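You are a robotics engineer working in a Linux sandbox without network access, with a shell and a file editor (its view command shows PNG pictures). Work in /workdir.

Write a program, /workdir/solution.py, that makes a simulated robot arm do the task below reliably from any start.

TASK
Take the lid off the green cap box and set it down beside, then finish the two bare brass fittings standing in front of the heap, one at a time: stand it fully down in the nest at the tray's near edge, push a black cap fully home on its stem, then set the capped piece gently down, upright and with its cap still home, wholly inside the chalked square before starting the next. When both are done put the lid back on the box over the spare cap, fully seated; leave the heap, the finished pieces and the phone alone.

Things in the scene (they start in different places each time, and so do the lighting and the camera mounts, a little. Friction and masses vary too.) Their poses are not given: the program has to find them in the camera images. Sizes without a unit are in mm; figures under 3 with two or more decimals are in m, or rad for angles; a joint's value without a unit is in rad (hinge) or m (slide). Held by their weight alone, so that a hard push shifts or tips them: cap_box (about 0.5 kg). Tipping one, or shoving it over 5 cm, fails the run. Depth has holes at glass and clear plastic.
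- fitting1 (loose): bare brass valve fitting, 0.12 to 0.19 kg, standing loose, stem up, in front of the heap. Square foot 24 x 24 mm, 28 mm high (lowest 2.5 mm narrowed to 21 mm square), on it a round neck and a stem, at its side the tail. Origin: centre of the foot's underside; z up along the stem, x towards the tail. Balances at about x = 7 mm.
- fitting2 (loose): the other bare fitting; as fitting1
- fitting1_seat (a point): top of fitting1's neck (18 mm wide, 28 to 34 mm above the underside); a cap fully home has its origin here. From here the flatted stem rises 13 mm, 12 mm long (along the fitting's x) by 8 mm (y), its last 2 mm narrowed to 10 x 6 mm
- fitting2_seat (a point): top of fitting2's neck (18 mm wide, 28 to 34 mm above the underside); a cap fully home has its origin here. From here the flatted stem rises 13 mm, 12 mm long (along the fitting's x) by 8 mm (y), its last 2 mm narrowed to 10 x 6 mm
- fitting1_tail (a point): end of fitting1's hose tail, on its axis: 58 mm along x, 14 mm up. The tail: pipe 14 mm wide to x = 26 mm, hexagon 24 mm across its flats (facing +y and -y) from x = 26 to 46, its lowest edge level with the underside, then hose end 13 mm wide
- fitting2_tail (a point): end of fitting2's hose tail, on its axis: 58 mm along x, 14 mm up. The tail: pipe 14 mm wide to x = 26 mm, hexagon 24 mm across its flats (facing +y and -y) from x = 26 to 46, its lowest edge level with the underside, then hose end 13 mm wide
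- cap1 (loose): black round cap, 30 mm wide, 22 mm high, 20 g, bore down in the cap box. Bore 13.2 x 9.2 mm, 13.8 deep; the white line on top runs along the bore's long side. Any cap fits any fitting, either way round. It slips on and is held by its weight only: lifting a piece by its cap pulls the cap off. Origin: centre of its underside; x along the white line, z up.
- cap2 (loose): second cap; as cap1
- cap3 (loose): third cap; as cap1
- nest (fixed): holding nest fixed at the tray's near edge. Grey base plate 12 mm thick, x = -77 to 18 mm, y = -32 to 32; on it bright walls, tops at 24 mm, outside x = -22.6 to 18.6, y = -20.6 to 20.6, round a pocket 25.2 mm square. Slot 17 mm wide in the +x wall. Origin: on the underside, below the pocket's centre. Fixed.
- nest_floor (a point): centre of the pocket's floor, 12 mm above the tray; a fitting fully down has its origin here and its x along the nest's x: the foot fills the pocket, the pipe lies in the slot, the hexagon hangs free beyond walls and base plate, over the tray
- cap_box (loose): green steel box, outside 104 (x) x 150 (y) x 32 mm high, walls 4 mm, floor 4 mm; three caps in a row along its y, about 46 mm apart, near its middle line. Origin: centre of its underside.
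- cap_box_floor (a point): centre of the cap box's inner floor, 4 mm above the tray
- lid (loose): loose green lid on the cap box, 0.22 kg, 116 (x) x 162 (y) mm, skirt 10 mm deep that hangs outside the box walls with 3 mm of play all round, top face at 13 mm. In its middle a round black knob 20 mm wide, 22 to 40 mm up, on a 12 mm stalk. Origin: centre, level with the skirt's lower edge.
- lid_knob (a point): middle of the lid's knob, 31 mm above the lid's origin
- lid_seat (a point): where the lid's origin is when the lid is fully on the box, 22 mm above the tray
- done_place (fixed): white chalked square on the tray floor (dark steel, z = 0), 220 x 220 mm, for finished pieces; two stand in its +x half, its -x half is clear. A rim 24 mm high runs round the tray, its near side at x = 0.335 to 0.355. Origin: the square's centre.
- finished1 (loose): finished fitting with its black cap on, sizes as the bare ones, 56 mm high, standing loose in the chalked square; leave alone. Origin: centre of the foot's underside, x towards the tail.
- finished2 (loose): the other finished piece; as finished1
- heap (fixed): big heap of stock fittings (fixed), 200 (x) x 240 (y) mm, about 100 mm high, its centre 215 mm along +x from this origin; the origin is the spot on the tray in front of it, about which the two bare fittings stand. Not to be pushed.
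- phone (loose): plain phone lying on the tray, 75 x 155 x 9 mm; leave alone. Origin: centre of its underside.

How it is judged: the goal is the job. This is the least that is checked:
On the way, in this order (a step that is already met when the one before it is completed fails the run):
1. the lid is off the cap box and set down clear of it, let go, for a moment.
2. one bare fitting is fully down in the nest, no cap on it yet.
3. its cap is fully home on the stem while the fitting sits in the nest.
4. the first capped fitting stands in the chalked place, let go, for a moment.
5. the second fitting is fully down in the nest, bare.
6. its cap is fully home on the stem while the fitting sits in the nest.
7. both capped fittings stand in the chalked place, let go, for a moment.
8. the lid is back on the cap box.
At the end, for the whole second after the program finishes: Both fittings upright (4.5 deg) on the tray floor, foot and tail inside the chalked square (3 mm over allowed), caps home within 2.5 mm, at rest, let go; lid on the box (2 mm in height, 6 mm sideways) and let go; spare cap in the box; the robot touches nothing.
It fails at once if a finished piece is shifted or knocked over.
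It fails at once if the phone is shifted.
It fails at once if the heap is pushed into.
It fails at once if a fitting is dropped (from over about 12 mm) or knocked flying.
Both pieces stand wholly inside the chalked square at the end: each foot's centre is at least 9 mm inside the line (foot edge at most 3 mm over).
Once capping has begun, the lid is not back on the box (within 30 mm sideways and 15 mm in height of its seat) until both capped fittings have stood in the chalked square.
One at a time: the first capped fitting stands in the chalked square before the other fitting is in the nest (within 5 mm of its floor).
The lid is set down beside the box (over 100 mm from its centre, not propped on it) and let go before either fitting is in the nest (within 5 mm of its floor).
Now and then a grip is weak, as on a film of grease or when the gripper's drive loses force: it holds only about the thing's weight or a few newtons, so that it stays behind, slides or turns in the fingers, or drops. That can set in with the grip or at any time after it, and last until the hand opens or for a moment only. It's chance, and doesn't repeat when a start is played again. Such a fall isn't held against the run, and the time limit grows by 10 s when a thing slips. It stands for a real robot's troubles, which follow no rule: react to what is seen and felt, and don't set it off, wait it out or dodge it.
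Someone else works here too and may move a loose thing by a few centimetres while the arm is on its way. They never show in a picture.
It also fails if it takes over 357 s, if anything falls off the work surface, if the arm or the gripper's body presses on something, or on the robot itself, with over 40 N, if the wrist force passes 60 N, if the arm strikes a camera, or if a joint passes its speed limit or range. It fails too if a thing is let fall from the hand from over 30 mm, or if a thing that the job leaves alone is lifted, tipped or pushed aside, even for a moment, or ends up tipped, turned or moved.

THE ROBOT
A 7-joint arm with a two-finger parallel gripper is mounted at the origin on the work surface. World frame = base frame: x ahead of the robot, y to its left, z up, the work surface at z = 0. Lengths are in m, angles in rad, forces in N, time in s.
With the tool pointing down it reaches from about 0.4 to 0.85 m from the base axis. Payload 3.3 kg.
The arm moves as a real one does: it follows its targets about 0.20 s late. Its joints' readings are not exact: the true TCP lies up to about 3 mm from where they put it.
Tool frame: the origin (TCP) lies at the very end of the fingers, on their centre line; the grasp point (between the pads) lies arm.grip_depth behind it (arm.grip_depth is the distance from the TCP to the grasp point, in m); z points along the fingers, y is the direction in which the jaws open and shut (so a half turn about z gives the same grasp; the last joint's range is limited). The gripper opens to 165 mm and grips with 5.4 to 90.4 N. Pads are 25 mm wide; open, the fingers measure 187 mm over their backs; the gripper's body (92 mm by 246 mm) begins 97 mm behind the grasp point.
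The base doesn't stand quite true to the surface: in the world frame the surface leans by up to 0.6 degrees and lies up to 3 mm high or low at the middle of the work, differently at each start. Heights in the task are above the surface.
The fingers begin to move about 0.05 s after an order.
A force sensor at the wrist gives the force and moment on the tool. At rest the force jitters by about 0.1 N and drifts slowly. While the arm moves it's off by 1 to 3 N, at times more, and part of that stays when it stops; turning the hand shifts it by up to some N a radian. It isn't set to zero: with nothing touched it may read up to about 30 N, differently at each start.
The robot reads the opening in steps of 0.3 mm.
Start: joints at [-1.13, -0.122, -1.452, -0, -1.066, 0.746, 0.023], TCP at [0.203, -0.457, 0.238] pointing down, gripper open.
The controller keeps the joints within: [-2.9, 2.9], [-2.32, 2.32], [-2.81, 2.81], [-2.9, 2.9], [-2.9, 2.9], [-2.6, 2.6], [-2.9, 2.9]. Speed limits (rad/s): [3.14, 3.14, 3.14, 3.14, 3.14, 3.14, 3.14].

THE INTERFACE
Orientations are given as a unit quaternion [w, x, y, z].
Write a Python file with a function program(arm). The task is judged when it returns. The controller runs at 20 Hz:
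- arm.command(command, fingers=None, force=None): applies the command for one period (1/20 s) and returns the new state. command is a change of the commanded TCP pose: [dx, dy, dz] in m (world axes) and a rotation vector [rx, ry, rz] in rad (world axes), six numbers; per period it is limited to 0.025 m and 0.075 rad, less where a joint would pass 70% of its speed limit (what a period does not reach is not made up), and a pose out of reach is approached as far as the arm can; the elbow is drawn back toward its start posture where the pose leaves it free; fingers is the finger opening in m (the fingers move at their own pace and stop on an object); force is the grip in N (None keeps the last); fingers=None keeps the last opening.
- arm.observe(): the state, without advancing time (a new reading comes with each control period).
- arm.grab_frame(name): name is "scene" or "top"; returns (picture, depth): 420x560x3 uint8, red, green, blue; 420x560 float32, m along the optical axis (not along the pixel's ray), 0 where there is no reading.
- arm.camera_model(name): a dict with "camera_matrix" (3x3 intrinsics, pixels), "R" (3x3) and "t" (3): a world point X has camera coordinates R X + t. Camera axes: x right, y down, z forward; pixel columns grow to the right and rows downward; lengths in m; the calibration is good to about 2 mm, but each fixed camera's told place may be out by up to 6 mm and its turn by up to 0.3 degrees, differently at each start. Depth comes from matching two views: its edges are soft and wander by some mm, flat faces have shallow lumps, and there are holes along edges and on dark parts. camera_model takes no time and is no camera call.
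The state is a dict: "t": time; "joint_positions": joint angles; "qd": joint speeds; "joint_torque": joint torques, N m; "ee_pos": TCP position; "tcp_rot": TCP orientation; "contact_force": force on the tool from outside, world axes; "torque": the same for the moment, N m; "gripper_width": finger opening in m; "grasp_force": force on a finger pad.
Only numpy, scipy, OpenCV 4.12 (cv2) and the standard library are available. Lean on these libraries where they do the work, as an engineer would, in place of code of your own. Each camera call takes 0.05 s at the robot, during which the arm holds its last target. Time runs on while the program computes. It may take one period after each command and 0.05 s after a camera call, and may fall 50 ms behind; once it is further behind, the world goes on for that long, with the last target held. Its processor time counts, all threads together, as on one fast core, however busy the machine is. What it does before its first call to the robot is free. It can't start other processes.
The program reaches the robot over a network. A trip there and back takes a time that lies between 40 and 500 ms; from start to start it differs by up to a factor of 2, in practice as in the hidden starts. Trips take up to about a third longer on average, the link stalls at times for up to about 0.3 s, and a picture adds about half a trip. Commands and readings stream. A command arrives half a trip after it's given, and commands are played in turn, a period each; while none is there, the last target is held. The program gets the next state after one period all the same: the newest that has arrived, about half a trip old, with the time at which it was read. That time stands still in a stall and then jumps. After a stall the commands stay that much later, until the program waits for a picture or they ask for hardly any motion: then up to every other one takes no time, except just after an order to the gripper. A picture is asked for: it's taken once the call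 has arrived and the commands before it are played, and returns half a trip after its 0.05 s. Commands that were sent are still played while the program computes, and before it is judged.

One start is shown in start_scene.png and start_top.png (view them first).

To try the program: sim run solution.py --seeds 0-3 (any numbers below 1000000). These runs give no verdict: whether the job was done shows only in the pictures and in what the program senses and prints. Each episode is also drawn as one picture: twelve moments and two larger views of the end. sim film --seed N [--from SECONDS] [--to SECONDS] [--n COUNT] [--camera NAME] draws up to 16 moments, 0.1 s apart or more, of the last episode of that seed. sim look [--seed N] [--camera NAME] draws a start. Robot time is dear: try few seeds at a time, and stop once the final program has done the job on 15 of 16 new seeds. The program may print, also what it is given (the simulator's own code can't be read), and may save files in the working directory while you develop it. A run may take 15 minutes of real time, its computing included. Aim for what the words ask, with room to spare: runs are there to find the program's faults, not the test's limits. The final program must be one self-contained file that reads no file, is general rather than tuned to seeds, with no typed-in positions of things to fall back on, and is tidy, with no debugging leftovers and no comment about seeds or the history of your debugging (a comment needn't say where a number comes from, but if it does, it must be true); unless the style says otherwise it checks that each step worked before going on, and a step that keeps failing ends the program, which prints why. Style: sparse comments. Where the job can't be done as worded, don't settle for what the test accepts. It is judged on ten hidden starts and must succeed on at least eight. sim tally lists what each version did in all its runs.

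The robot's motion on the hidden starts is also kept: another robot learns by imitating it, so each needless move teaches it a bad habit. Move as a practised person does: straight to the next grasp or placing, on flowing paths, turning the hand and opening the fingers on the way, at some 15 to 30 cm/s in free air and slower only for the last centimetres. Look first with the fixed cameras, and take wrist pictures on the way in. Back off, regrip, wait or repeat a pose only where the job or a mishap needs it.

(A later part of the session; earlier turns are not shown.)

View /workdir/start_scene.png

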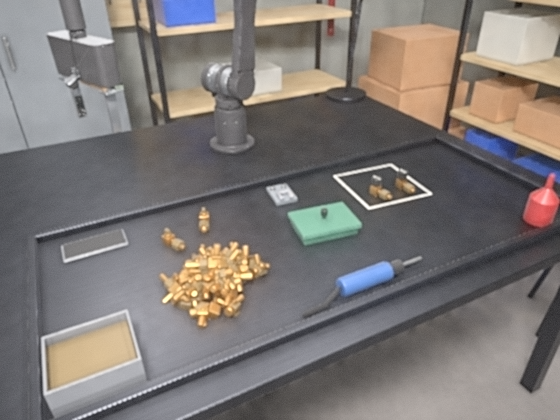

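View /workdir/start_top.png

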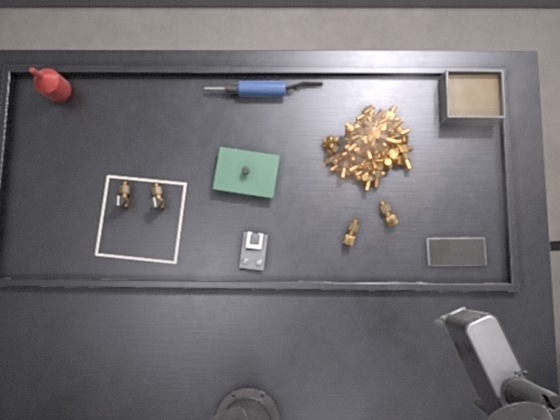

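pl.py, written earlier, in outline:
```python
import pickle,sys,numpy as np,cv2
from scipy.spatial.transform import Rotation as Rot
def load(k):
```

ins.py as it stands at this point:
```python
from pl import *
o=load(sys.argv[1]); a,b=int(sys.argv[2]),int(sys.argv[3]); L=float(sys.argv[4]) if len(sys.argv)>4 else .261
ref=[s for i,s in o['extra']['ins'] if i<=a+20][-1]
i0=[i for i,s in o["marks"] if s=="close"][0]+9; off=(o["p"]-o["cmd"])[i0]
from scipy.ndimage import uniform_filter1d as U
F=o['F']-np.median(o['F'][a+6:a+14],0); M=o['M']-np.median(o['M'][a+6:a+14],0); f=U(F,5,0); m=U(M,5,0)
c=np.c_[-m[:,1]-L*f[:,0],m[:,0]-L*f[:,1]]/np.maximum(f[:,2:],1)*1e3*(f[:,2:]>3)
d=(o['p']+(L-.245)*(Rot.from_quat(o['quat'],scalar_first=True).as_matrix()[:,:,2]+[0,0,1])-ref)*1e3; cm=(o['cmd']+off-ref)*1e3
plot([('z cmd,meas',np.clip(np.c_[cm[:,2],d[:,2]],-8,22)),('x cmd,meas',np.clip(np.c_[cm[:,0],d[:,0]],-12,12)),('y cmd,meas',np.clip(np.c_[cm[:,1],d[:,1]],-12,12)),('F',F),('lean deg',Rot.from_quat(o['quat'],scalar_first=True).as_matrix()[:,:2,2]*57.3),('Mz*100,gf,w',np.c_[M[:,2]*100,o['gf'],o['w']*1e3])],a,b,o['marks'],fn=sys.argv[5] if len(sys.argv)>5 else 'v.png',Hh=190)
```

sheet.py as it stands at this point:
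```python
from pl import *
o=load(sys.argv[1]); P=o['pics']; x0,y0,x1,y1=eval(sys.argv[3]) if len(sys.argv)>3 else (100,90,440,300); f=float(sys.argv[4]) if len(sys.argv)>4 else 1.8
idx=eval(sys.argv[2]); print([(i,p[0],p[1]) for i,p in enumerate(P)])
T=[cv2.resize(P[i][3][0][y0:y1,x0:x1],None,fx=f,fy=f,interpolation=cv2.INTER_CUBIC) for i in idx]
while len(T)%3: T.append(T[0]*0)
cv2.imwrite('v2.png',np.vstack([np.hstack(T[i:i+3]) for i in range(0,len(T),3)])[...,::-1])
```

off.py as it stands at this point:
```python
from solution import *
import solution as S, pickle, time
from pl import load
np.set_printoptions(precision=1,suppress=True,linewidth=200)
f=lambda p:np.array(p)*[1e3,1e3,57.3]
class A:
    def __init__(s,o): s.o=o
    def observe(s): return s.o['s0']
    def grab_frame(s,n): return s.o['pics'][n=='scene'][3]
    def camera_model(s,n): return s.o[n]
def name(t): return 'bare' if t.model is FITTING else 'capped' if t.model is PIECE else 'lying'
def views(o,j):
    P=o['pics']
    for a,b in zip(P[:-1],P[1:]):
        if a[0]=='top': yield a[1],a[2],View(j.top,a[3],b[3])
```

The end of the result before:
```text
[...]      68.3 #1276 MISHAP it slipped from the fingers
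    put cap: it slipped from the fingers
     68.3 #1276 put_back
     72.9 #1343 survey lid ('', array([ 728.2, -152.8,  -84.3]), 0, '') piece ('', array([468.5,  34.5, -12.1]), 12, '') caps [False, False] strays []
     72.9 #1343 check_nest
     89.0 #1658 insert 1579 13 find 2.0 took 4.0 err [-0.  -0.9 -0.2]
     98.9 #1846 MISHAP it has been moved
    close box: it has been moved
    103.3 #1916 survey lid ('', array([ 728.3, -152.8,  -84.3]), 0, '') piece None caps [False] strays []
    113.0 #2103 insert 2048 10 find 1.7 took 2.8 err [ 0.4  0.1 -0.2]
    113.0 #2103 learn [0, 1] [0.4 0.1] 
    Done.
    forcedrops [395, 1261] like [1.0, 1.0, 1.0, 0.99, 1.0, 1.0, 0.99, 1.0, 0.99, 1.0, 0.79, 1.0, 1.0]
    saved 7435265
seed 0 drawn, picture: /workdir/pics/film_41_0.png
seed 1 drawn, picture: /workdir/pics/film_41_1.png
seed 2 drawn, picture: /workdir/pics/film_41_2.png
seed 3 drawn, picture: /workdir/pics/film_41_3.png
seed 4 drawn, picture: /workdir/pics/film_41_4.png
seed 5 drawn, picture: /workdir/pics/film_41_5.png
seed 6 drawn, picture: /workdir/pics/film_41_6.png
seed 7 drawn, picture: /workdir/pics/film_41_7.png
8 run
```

```bash
cd /workdir; python3 - <<'E'
from pl import *
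for k in ('6961543','7295026','7435265'): print([(i,s) for i,s in load(k)['marks'] if s in('insert',)])
E
python3 ins.py 6961543 1185 1660 .251; python3 ins.py 7295026 495 960 .251 v2.png; python3 sheet.py 7435265 "[i for i,p in enumerate(P) if p[0]=='scene' and 1250<p[1]<1920]" "(180,110,440,290)" 2.3 >/dev/null; cp v2.png v3.png;  python3 ins.py 7295026 495 960 .251 v2.png
cat > t8.py <<'E'
from off import *
for k in sys.argv[1:] if (sys:=__import__('sys')) else 0:
    o=load(k); j=Job(A(o)); v=next(x[2] for x in views(o,j) if x[0]>0); j.take_stock(v)
    print(k,'nest',f(j.nest),'side',np.sign(j.square[1]),'caps',[f(c.pose) for c in j.caps],'box',f(j.box.pose)[2])
E
python3 t8.py 6961543 7295026 7435265 6901443 6698623
```

View /workdir/v.png

View /workdir/v2.png

View /workdir/v3.png

```text
[(304, 'insert'), (500, 'insert'), (994, 'insert'), (1188, 'insert'), (2024, 'insert'), (2371, 'insert')]
[(306, 'insert'), (496, 'insert'), (1381, 'insert'), (1778, 'insert'), (1991, 'insert'), (2356, 'insert')]
[(307, 'insert'), (505, 'insert'), (1089, 'insert'), (1579, 'insert'), (2048, 'insert')]
6961543 nest [461.6  50.2  20.6] side -1.0 caps [array([639.7,  50.2, -35.3]), array([637.2, -42.2,  12.9]), array([642.5,   4.6,  33.7])] box -1.4492967034765705
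7295026 nest [477.   28.4  -9.7] side 1.0 caps [array([642. ,  36.6, -56.8]), array([626.6, -55.7, -13.9]), array([638.2, -10.5,  23. ])] box -8.05227248914978
7435265 nest [468.5  34.5 -12.1] side -1.0 caps [array([647. ,  25.8,  21.5]), array([642.2,  69. ,   6.6]), array([640.9, -19.6, -16.3])] box 5.6557212063791065
6901443 nest [462.2 -16.6 -18.2] side 1.0 caps [array([661. ,  62.9, -50.3]), array([651. , -27.3,  35.2]), array([658.2,  19. ,  13.6])] box -7.46118130085469
6698623 nest [475.3 -19.  -22.2] side 1.0 caps [array([662.9,  74.5, -37.7]), array([668.9, -12.9,   9.6]), array([659.1,  30.4,  -8. ])] box 3.5819962193621304
```

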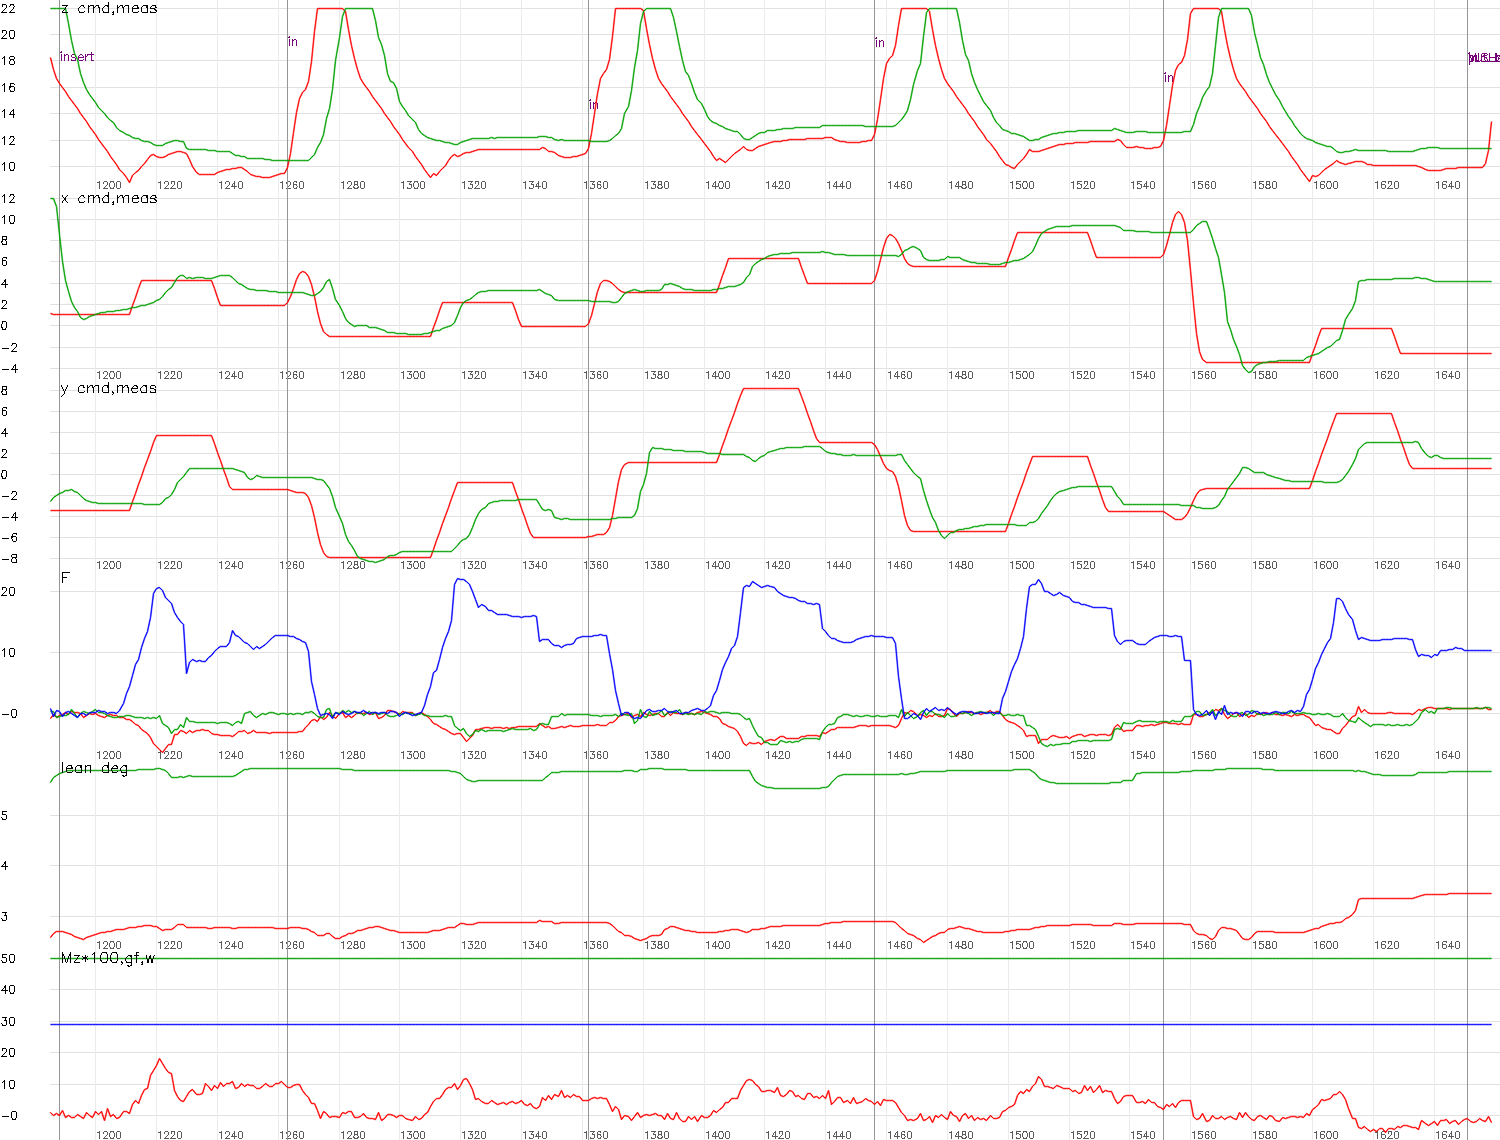

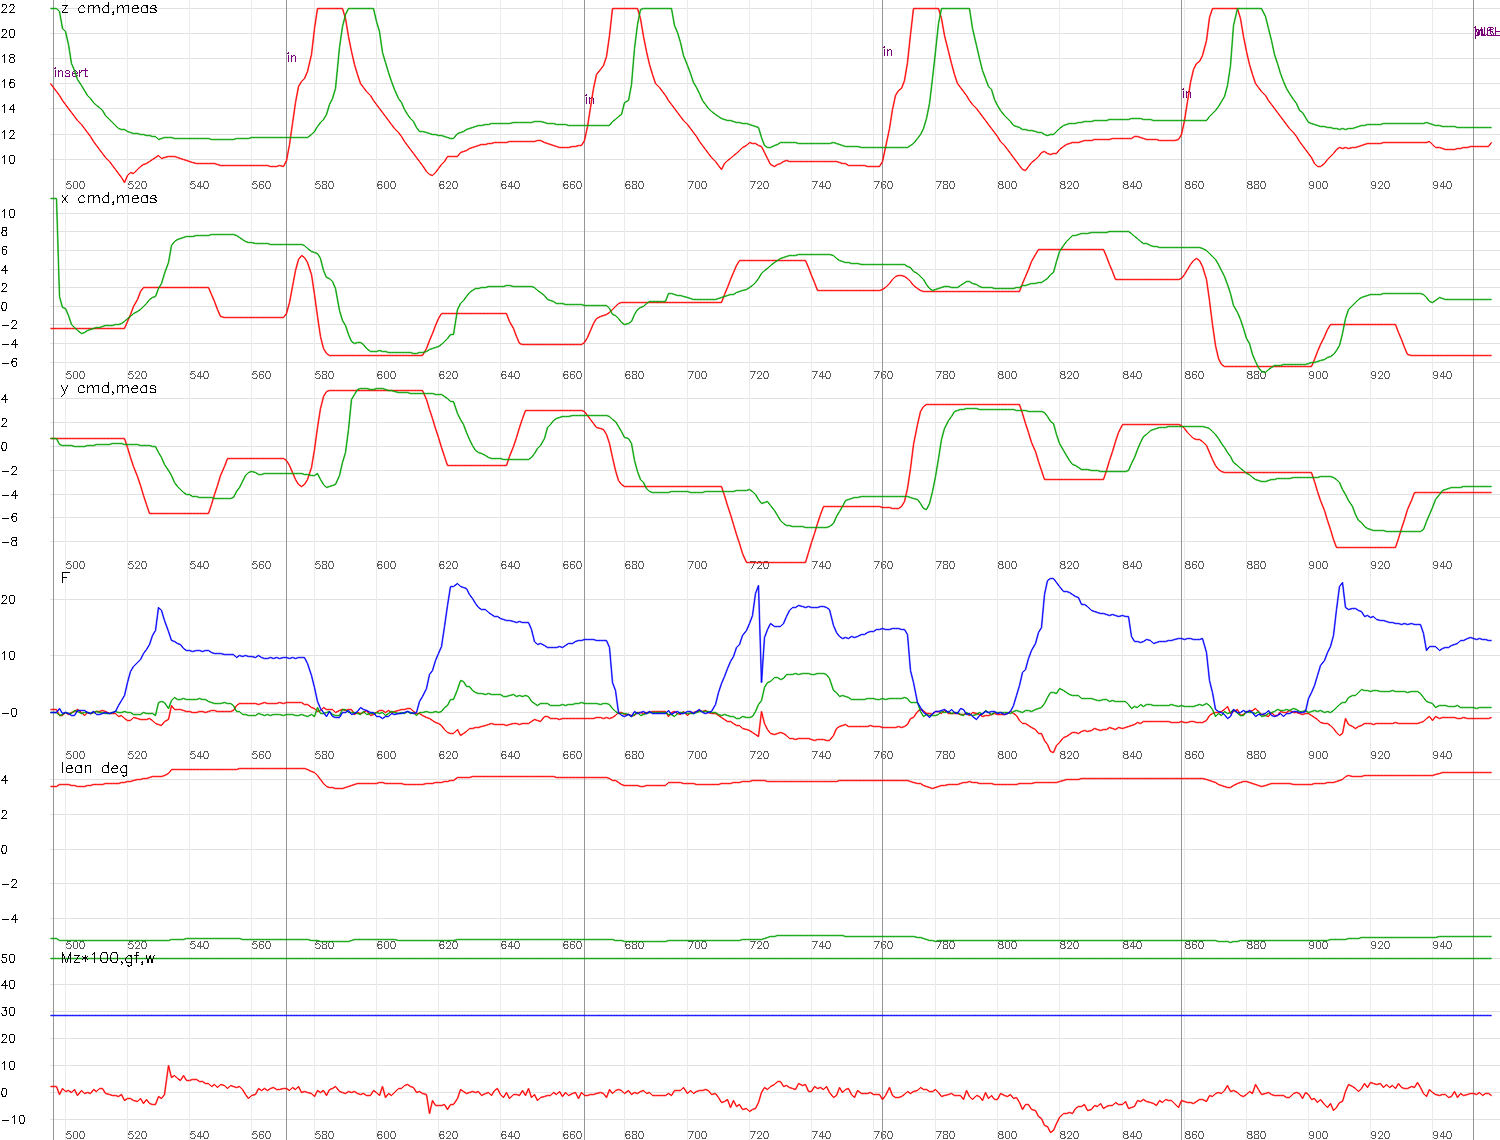

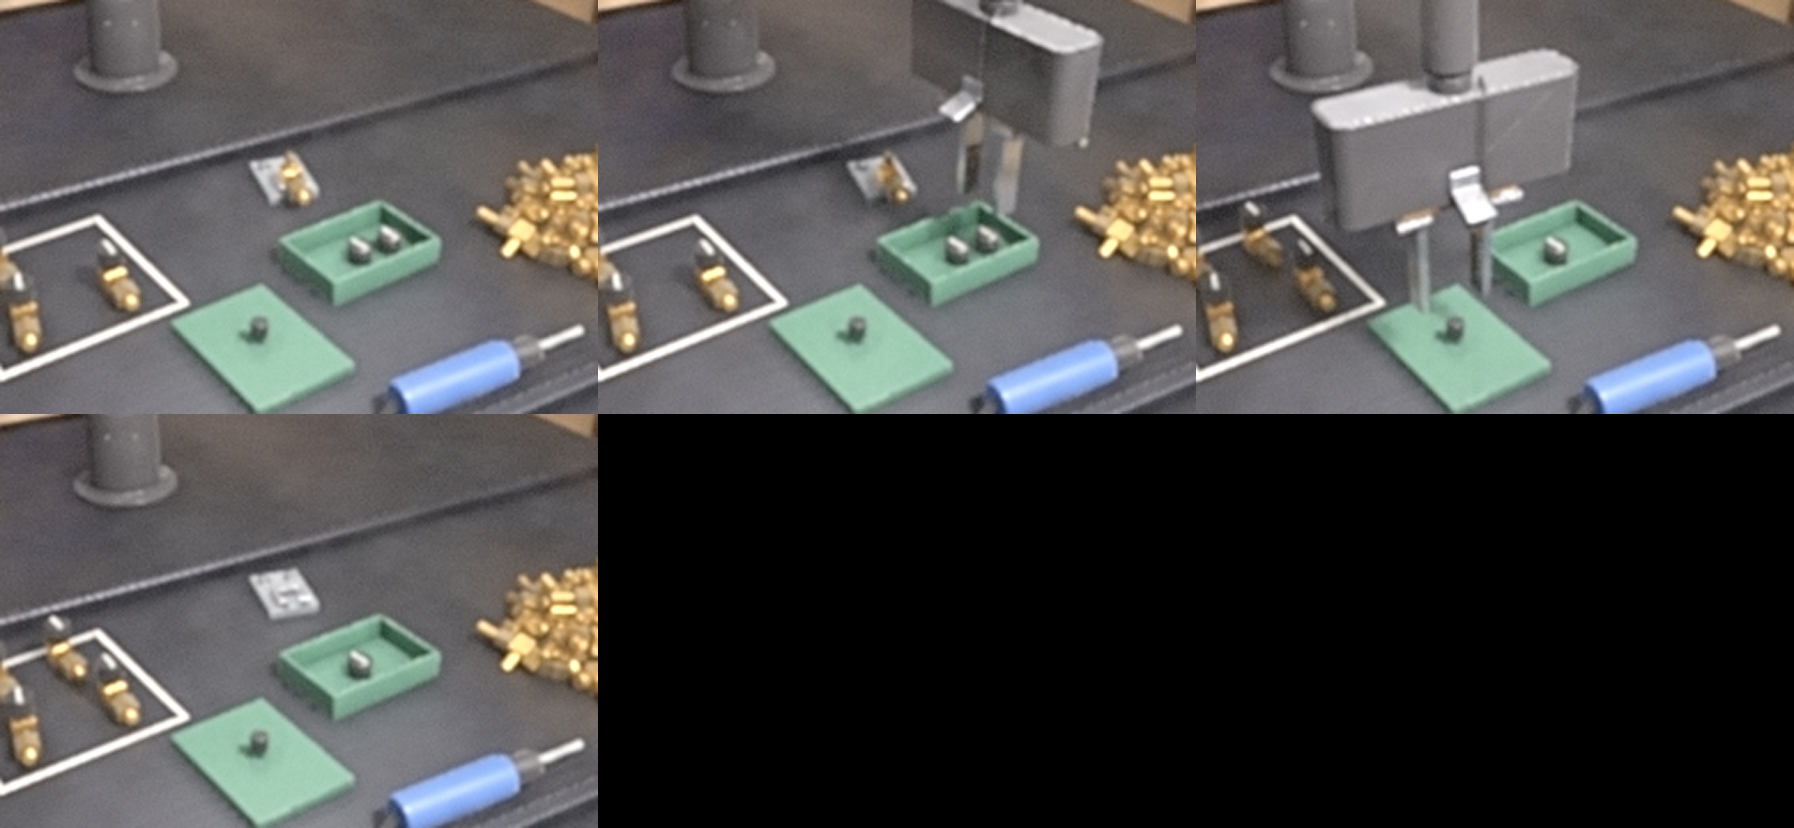

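```bash
cd /workdir; cat > t9.py <<'E'
from off import *
import sys
for k in sys.argv[1:]:
    o=load(k); j=Job(A(o)); ev=[]
    for i,st,v in views(o,j):
        if i>0:
            j.caps=[]; j.take_stock(v); ev.append((i,'see',list(j.caps)))
    for i,m in o['marks']:
        if m=='close' and .026<o['w'][i+16]<.033: ev.append((i,'grip',i+14))
    print(k,'nest %.1f'%f(j.nest)[2])
    for i,kind,d in sorted(ev,key=lambda e:e[0]):
        if kind=='see': caps=d; d and print('   ',i,[f(c.pose) for c in sorted(d,key=lambda c:c.pose[1])])
        else:
            X=Rotation.from_quat(np.roll(o['quat'][d],-1)).as_matrix(); jaw=np.arctan2(X[1,1],X[0,1]); c=min(caps,key=lambda c:apart(c.pose,o['p'][d]))
            print('    grip',i,'cap y %.0f'%(c.pose[1]*1e3),'line-jaw %.1f'%np.degrees(wrap(c.pose[2]-jaw,np.pi)),'w',o['w'][d-3:d+22:4]*1e3)
E
python3 t9.py 6961543 7295026 7435265 6901443 6698623 6809242 7053674 7275129
```

```text
6961543 nest 20.6
    231 [array([637.2, -42.2,  12.9]), array([642.5,   4.6,  33.7]), array([639.7,  50.2, -35.3])]
    grip 447 cap y 5 line-jaw 35.0 w [29. 29. 29. 29. 29. 29. 29.]
    786 [array([637.3, -42.2,  12.9]), array([639.3,  50.3, -35.6])]
    883 [array([637. , -42.2,  12.6]), array([639.2,  50.4, -35.5])]
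    910 [array([637.2, -42.2,  12.8]), array([639.3,  50.3, -35.3])]
    grip 1132 cap y 50 line-jaw -33.9 w [29. 29. 29. 29. 29. 29. 29.]
    1790 [array([636.8, -36.4,   5.4]), array([648.7,  53.8,  13.5])]
    grip 1971 cap y 54 line-jaw 20.3 w [29.3 29.3 29.3 29.3 29.3 29.3 29.3]
7295026 nest -9.7
    227 [array([626.6, -55.7, -13.9]), array([638.2, -10.5,  23. ]), array([642. ,  36.6, -56.8])]
    grip 443 cap y 37 line-jaw -48.6 w [28.7 28.7 28.7 28.7 28.7 28.7 28.7]
    1132 [array([627.5, -52.3, -13.3]), array([640.4,  -7.1,  22.6]), array([642.6,  38.5, -12.2])]
    grip 1329 cap y -7 line-jaw 31.8 w [29. 29. 29. 29. 29. 29. 29.]
    1687 [array([627.8, -52.3, -14.1]), array([642.8,  38.4, -11.8])]
    grip 1939 cap y 38 line-jaw -2.4 w [28.7 28.7 28.7 28.7 28.7 28.7 28.7]
7435265 nest -12.1
    235 [array([640.9, -19.6, -16.3]), array([647. ,  25.8,  21.5]), array([642.2,  69. ,   6.6])]
    grip 452 cap y -20 line-jaw -21.7 w [29.3 29.3 29.3 29.3 29.3 29.3 29.3]
    1009 [array([646.4,  25.5,  21.6]), array([641.2,  68.6,   4.9])]
    grip 1246 cap y 26 line-jaw 15.9 w [29.  29.6 29.9 29.9 22.7  0.6  0.6]
    1343 [array([639.6,  24.8,   7.8]), array([641.8,  68.9,   5.6])]
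    grip 1527 cap y 69 line-jaw -0.0 w [28.7 28.7 28.7 28.7 28.7 28.7 28.7]
    1916 [array([637.5,  24.4,   8. ])]
6901443 nest -18.2
    240 [array([651. , -27.3,  35.2]), array([658.2,  19. ,  13.6]), array([661. ,  62.9, -50.3])]
    298 [array([651.1, -27.2,  35. ]), array([658.1,  19. ,  13.5]), array([660.8,  63.3, -51. ])]
    grip 643 cap y -27 line-jaw 42.8 w [37.4 28.7 28.7 28.7 28.7 28.7 28.7]
    1109 [array([658. ,  18.8,  13.6]), array([660.9,  63.2, -50.8])]
    1538 [array([658. ,  18.9,  12.8]), array([661. ,  63. , -49.2])]
    1565 [array([658. ,  18.9,  13.4]), array([660.8,  63.3, -51.1])]
    grip 1816 cap y 63 line-jaw -43.2 w [29.  28.7 28.7 28.7 28.7 28.7 28.7]
    2199 [array([657.8,  18.8,  13.4])]
6698623 nest -22.2
    234 [array([668.9, -12.9,   9.6]), array([659.1,  30.4,  -8. ]), array([662.9,  74.5, -37.7])]
    grip 453 cap y 75 line-jaw -41.2 w [28.7 28.7 28.7 28.7 28.7 28.7 28.7]
    817 [array([668.9, -12.9,   9.7]), array([659. ,  30.3,  -7.9])]
    grip 1044 cap y 30 line-jaw -11.4 w [29. 29. 29. 29. 29. 29. 29.]
6809242 nest 3.8
    234 [array([635.5, -53.4,  28.4]), array([638.7,  -7.5, -13. ]), array([645.6,  39.5,  31.3])]
    grip 468 cap y 39 line-jaw 37.1 w [29.  29.9 29.9 29.9 16.1  0.6  0.6]
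    566 [array([635.6, -53.4,  28.1]), array([638.8,  -7.5, -13.1]), array([643.1,  39.1,  36.3])]
    grip 760 cap y 39 line-jaw 42.0 w [28.7 28.7 28.7 28.7 28.7 28.7 28.7]
    1094 [array([635.9, -53.2,  28.8]), array([638.8,  -7.6, -13. ])]
    grip 1342 cap y -53 line-jaw 34.7 w [29. 29. 29. 29. 29. 29. 29.]
7053674 nest -19.6
    228 [array([637.9, -55.6,  15.5]), array([644. , -11.9, -19.2]), array([640.6,  34.9,  34.2])]
    grip 459 cap y 35 line-jaw 40.0 w [29. 29. 29. 29. 29. 29. 29.]
    794 [array([637.8, -55.6,  15.3]), array([644.1, -12. , -19.4])]
    grip 1035 cap y -56 line-jaw 21.2 w [29.3 29.3 29.3 29.3 29.3 29.3 29.3]
    1410 [array([643.4, -11.7, -20.1])]
7275129 nest -5.1
    233 [array([652.1, -36. , -20.8]), array([661.3,   4.5,  30.7]), array([664. ,  50.4,  25.6])]
    grip 460 cap y 5 line-jaw 34.1 w [29. 29. 29. 29. 29. 29. 29.]
    805 [array([652.1, -36. , -21.9]), array([663.8,  50.4,  25.7])]
    grip 1152 cap y 50 line-jaw 28.9 w [29.  29.6 29.6 29.6 29.6 29.6 29.6]
```

```bash
cd /workdir; cat > t10.py <<'E'
from off import *
import sys
from scipy.ndimage import map_coordinates as mc
np.set_printoptions(precision=2)
def prof(v,cam,P,z): 
    uv=cam.project(np.dstack([P,np.full(P.shape[:2],z)])); return mc(v.grey.astype(float),[uv[...,1],uv[...,0]],order=3)
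ims=[]
for k in '6698623 6961543 6901443 6809242 7053674 7295026 7275129 7435265'.split():
    o=load(k); j=Job(A(o)); v=next(views(o,j))[2]; sq=j.square; R=rot2(sq[2]); c=[]
    d=np.arange(95,125,.25)*MM
    for a in range(4):
        Q=rot2(sq[2]+a*np.pi/2); xs=[]
        for t in np.linspace(-.09,.09,19):
            P=np.stack(np.meshgrid(d,[t-.003,t,t+.003],indexing='ij'),-1)@Q.T+sq[:2]; p=prof(v,j.top,P,0).mean(1); p=np.maximum(p-(p.max()+np.median(p))/2,0); xs.append((t,p@d/p.sum()))
        xs=np.array(xs); m=np.polyfit(*xs.T,1)
        for _ in range(3): r=xs[:,1]-np.polyval(m,xs[:,0]); xs=xs[abs(r)<2*r.std()]; m=np.polyfit(*xs.T,1)
        c.append(m[1])
    xs=np.arange(.315,.375,.00025); ys=np.arange(-.45,.5,.003); I=prof(v,j.top,np.stack(np.meshgrid(xs,ys,indexing='ij'),-1),.024); ims.append(cv2.resize(I,(900,120)))
    G=abs(np.gradient(cv2.GaussianBlur(I,(41,9),0),axis=0)); best=[]
    for sl in np.arange(-.01,.01,.0002):
        sh=np.round(sl*ys/.00025).astype(int); pr=np.mean([np.roll(G[:,i],-sh[i]) for i in range(len(ys))],0); best.append(((pr**2).sum(),sl,pr))
    _,sl,pr=max(best,key=lambda b:b[0]); pk=[i for i in range(5,len(pr)-5) if pr[i]==pr[i-5:i+6].max()]; pk=sorted(sorted(pk,key=lambda i:-pr[i])[:3])
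    cal=Calibration(j.top,j.side,np.zeros(2),j.nest); cal.mean=o['extra']['job']['mean'].copy(); res=[]
    for p,h,yaw,tcp,ax in o['extra']['learn']:
        if len(ax)==2 and len(res)<2:
            h=Hold(**h); res.append((tcp-cal.aim(p,h,yaw))[:2]*1e3); cal.learn(p,h,yaw,tcp,ax,.0004)
            if len(res)==1: e=(cal.to_robot(level(j.nest,0))-level(j.nest,0))[:2]*1e3
    print(k,'side',int(np.sign(sq[1])),'size %.1f %.1f'%((c[0]+c[2])*1e3,(c[1]+c[3])*1e3),'rim slope %.1f'%(sl*1e3),xs[pk]*1e3,'e',e,'foot',res[1],'floor',j.top.floor*1e3)
cv2.imwrite('v.png',np.vstack(ims))
E
python3 t10.py
```

View /workdir/v.png

```text
6698623 side 1 size 215.3 215.4 rim slope 2.2 [342.5 357.5 365.5] e [-7.46 -0.13] foot [-0.22 -0.99] floor [-0.47  6.55  4.04]
6961543 side -1 size 215.4 215.4 rim slope -1.8 [332. 349. 363.] e [ 1.83 -7.04] foot [ 1.25 -2.38] floor [-10.11   4.94  -5.04]
6901443 side 1 size 214.9 215.5 rim slope 1.2 [335.5 343.5 359. ] e [-5.03 -2.72] foot [-3.98 -2.49] floor [5.   6.95 4.48]
6809242 side -1 size 214.7 214.6 rim slope -0.2 [322.25 337.5  351.75] e [-0.98  5.49] foot [ 2.14 -1.43] floor [ 6.52 -0.78  2.78]
7053674 side -1 size 214.2 214.4 rim slope 5.0 [332.25 350.25 368.25] e [4.  2.8] foot [ 0.54 -1.47] floor [-8.09 -2.52  1.91]
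7295026 side 1 size 214.6 214.6 rim slope 4.0 [337.5 352.  356.5] e [-1.4   1.75] foot [-1.24 -2.37] floor [-0.19  8.39  0.6 ]
7275129 side 1 size 214.9 215.0 rim slope -4.0 [333.25 351.   370.75] e [1.82 2.79] foot [0.88 0.02] floor [-8.44 -3.56  4.83]
7435265 side -1 size 215.7 215.7 rim slope -2.8 [335.25 349.25 354.25] e [-1.46  3.17] foot [-1.61 -0.44] floor [ 9.43  6.63 -2.44]
[ WARN:0@31.011] global loadsave.cpp:1063 imwrite_ Unsupported depth image for selected encoder is fallbacked to CV_8U.
```

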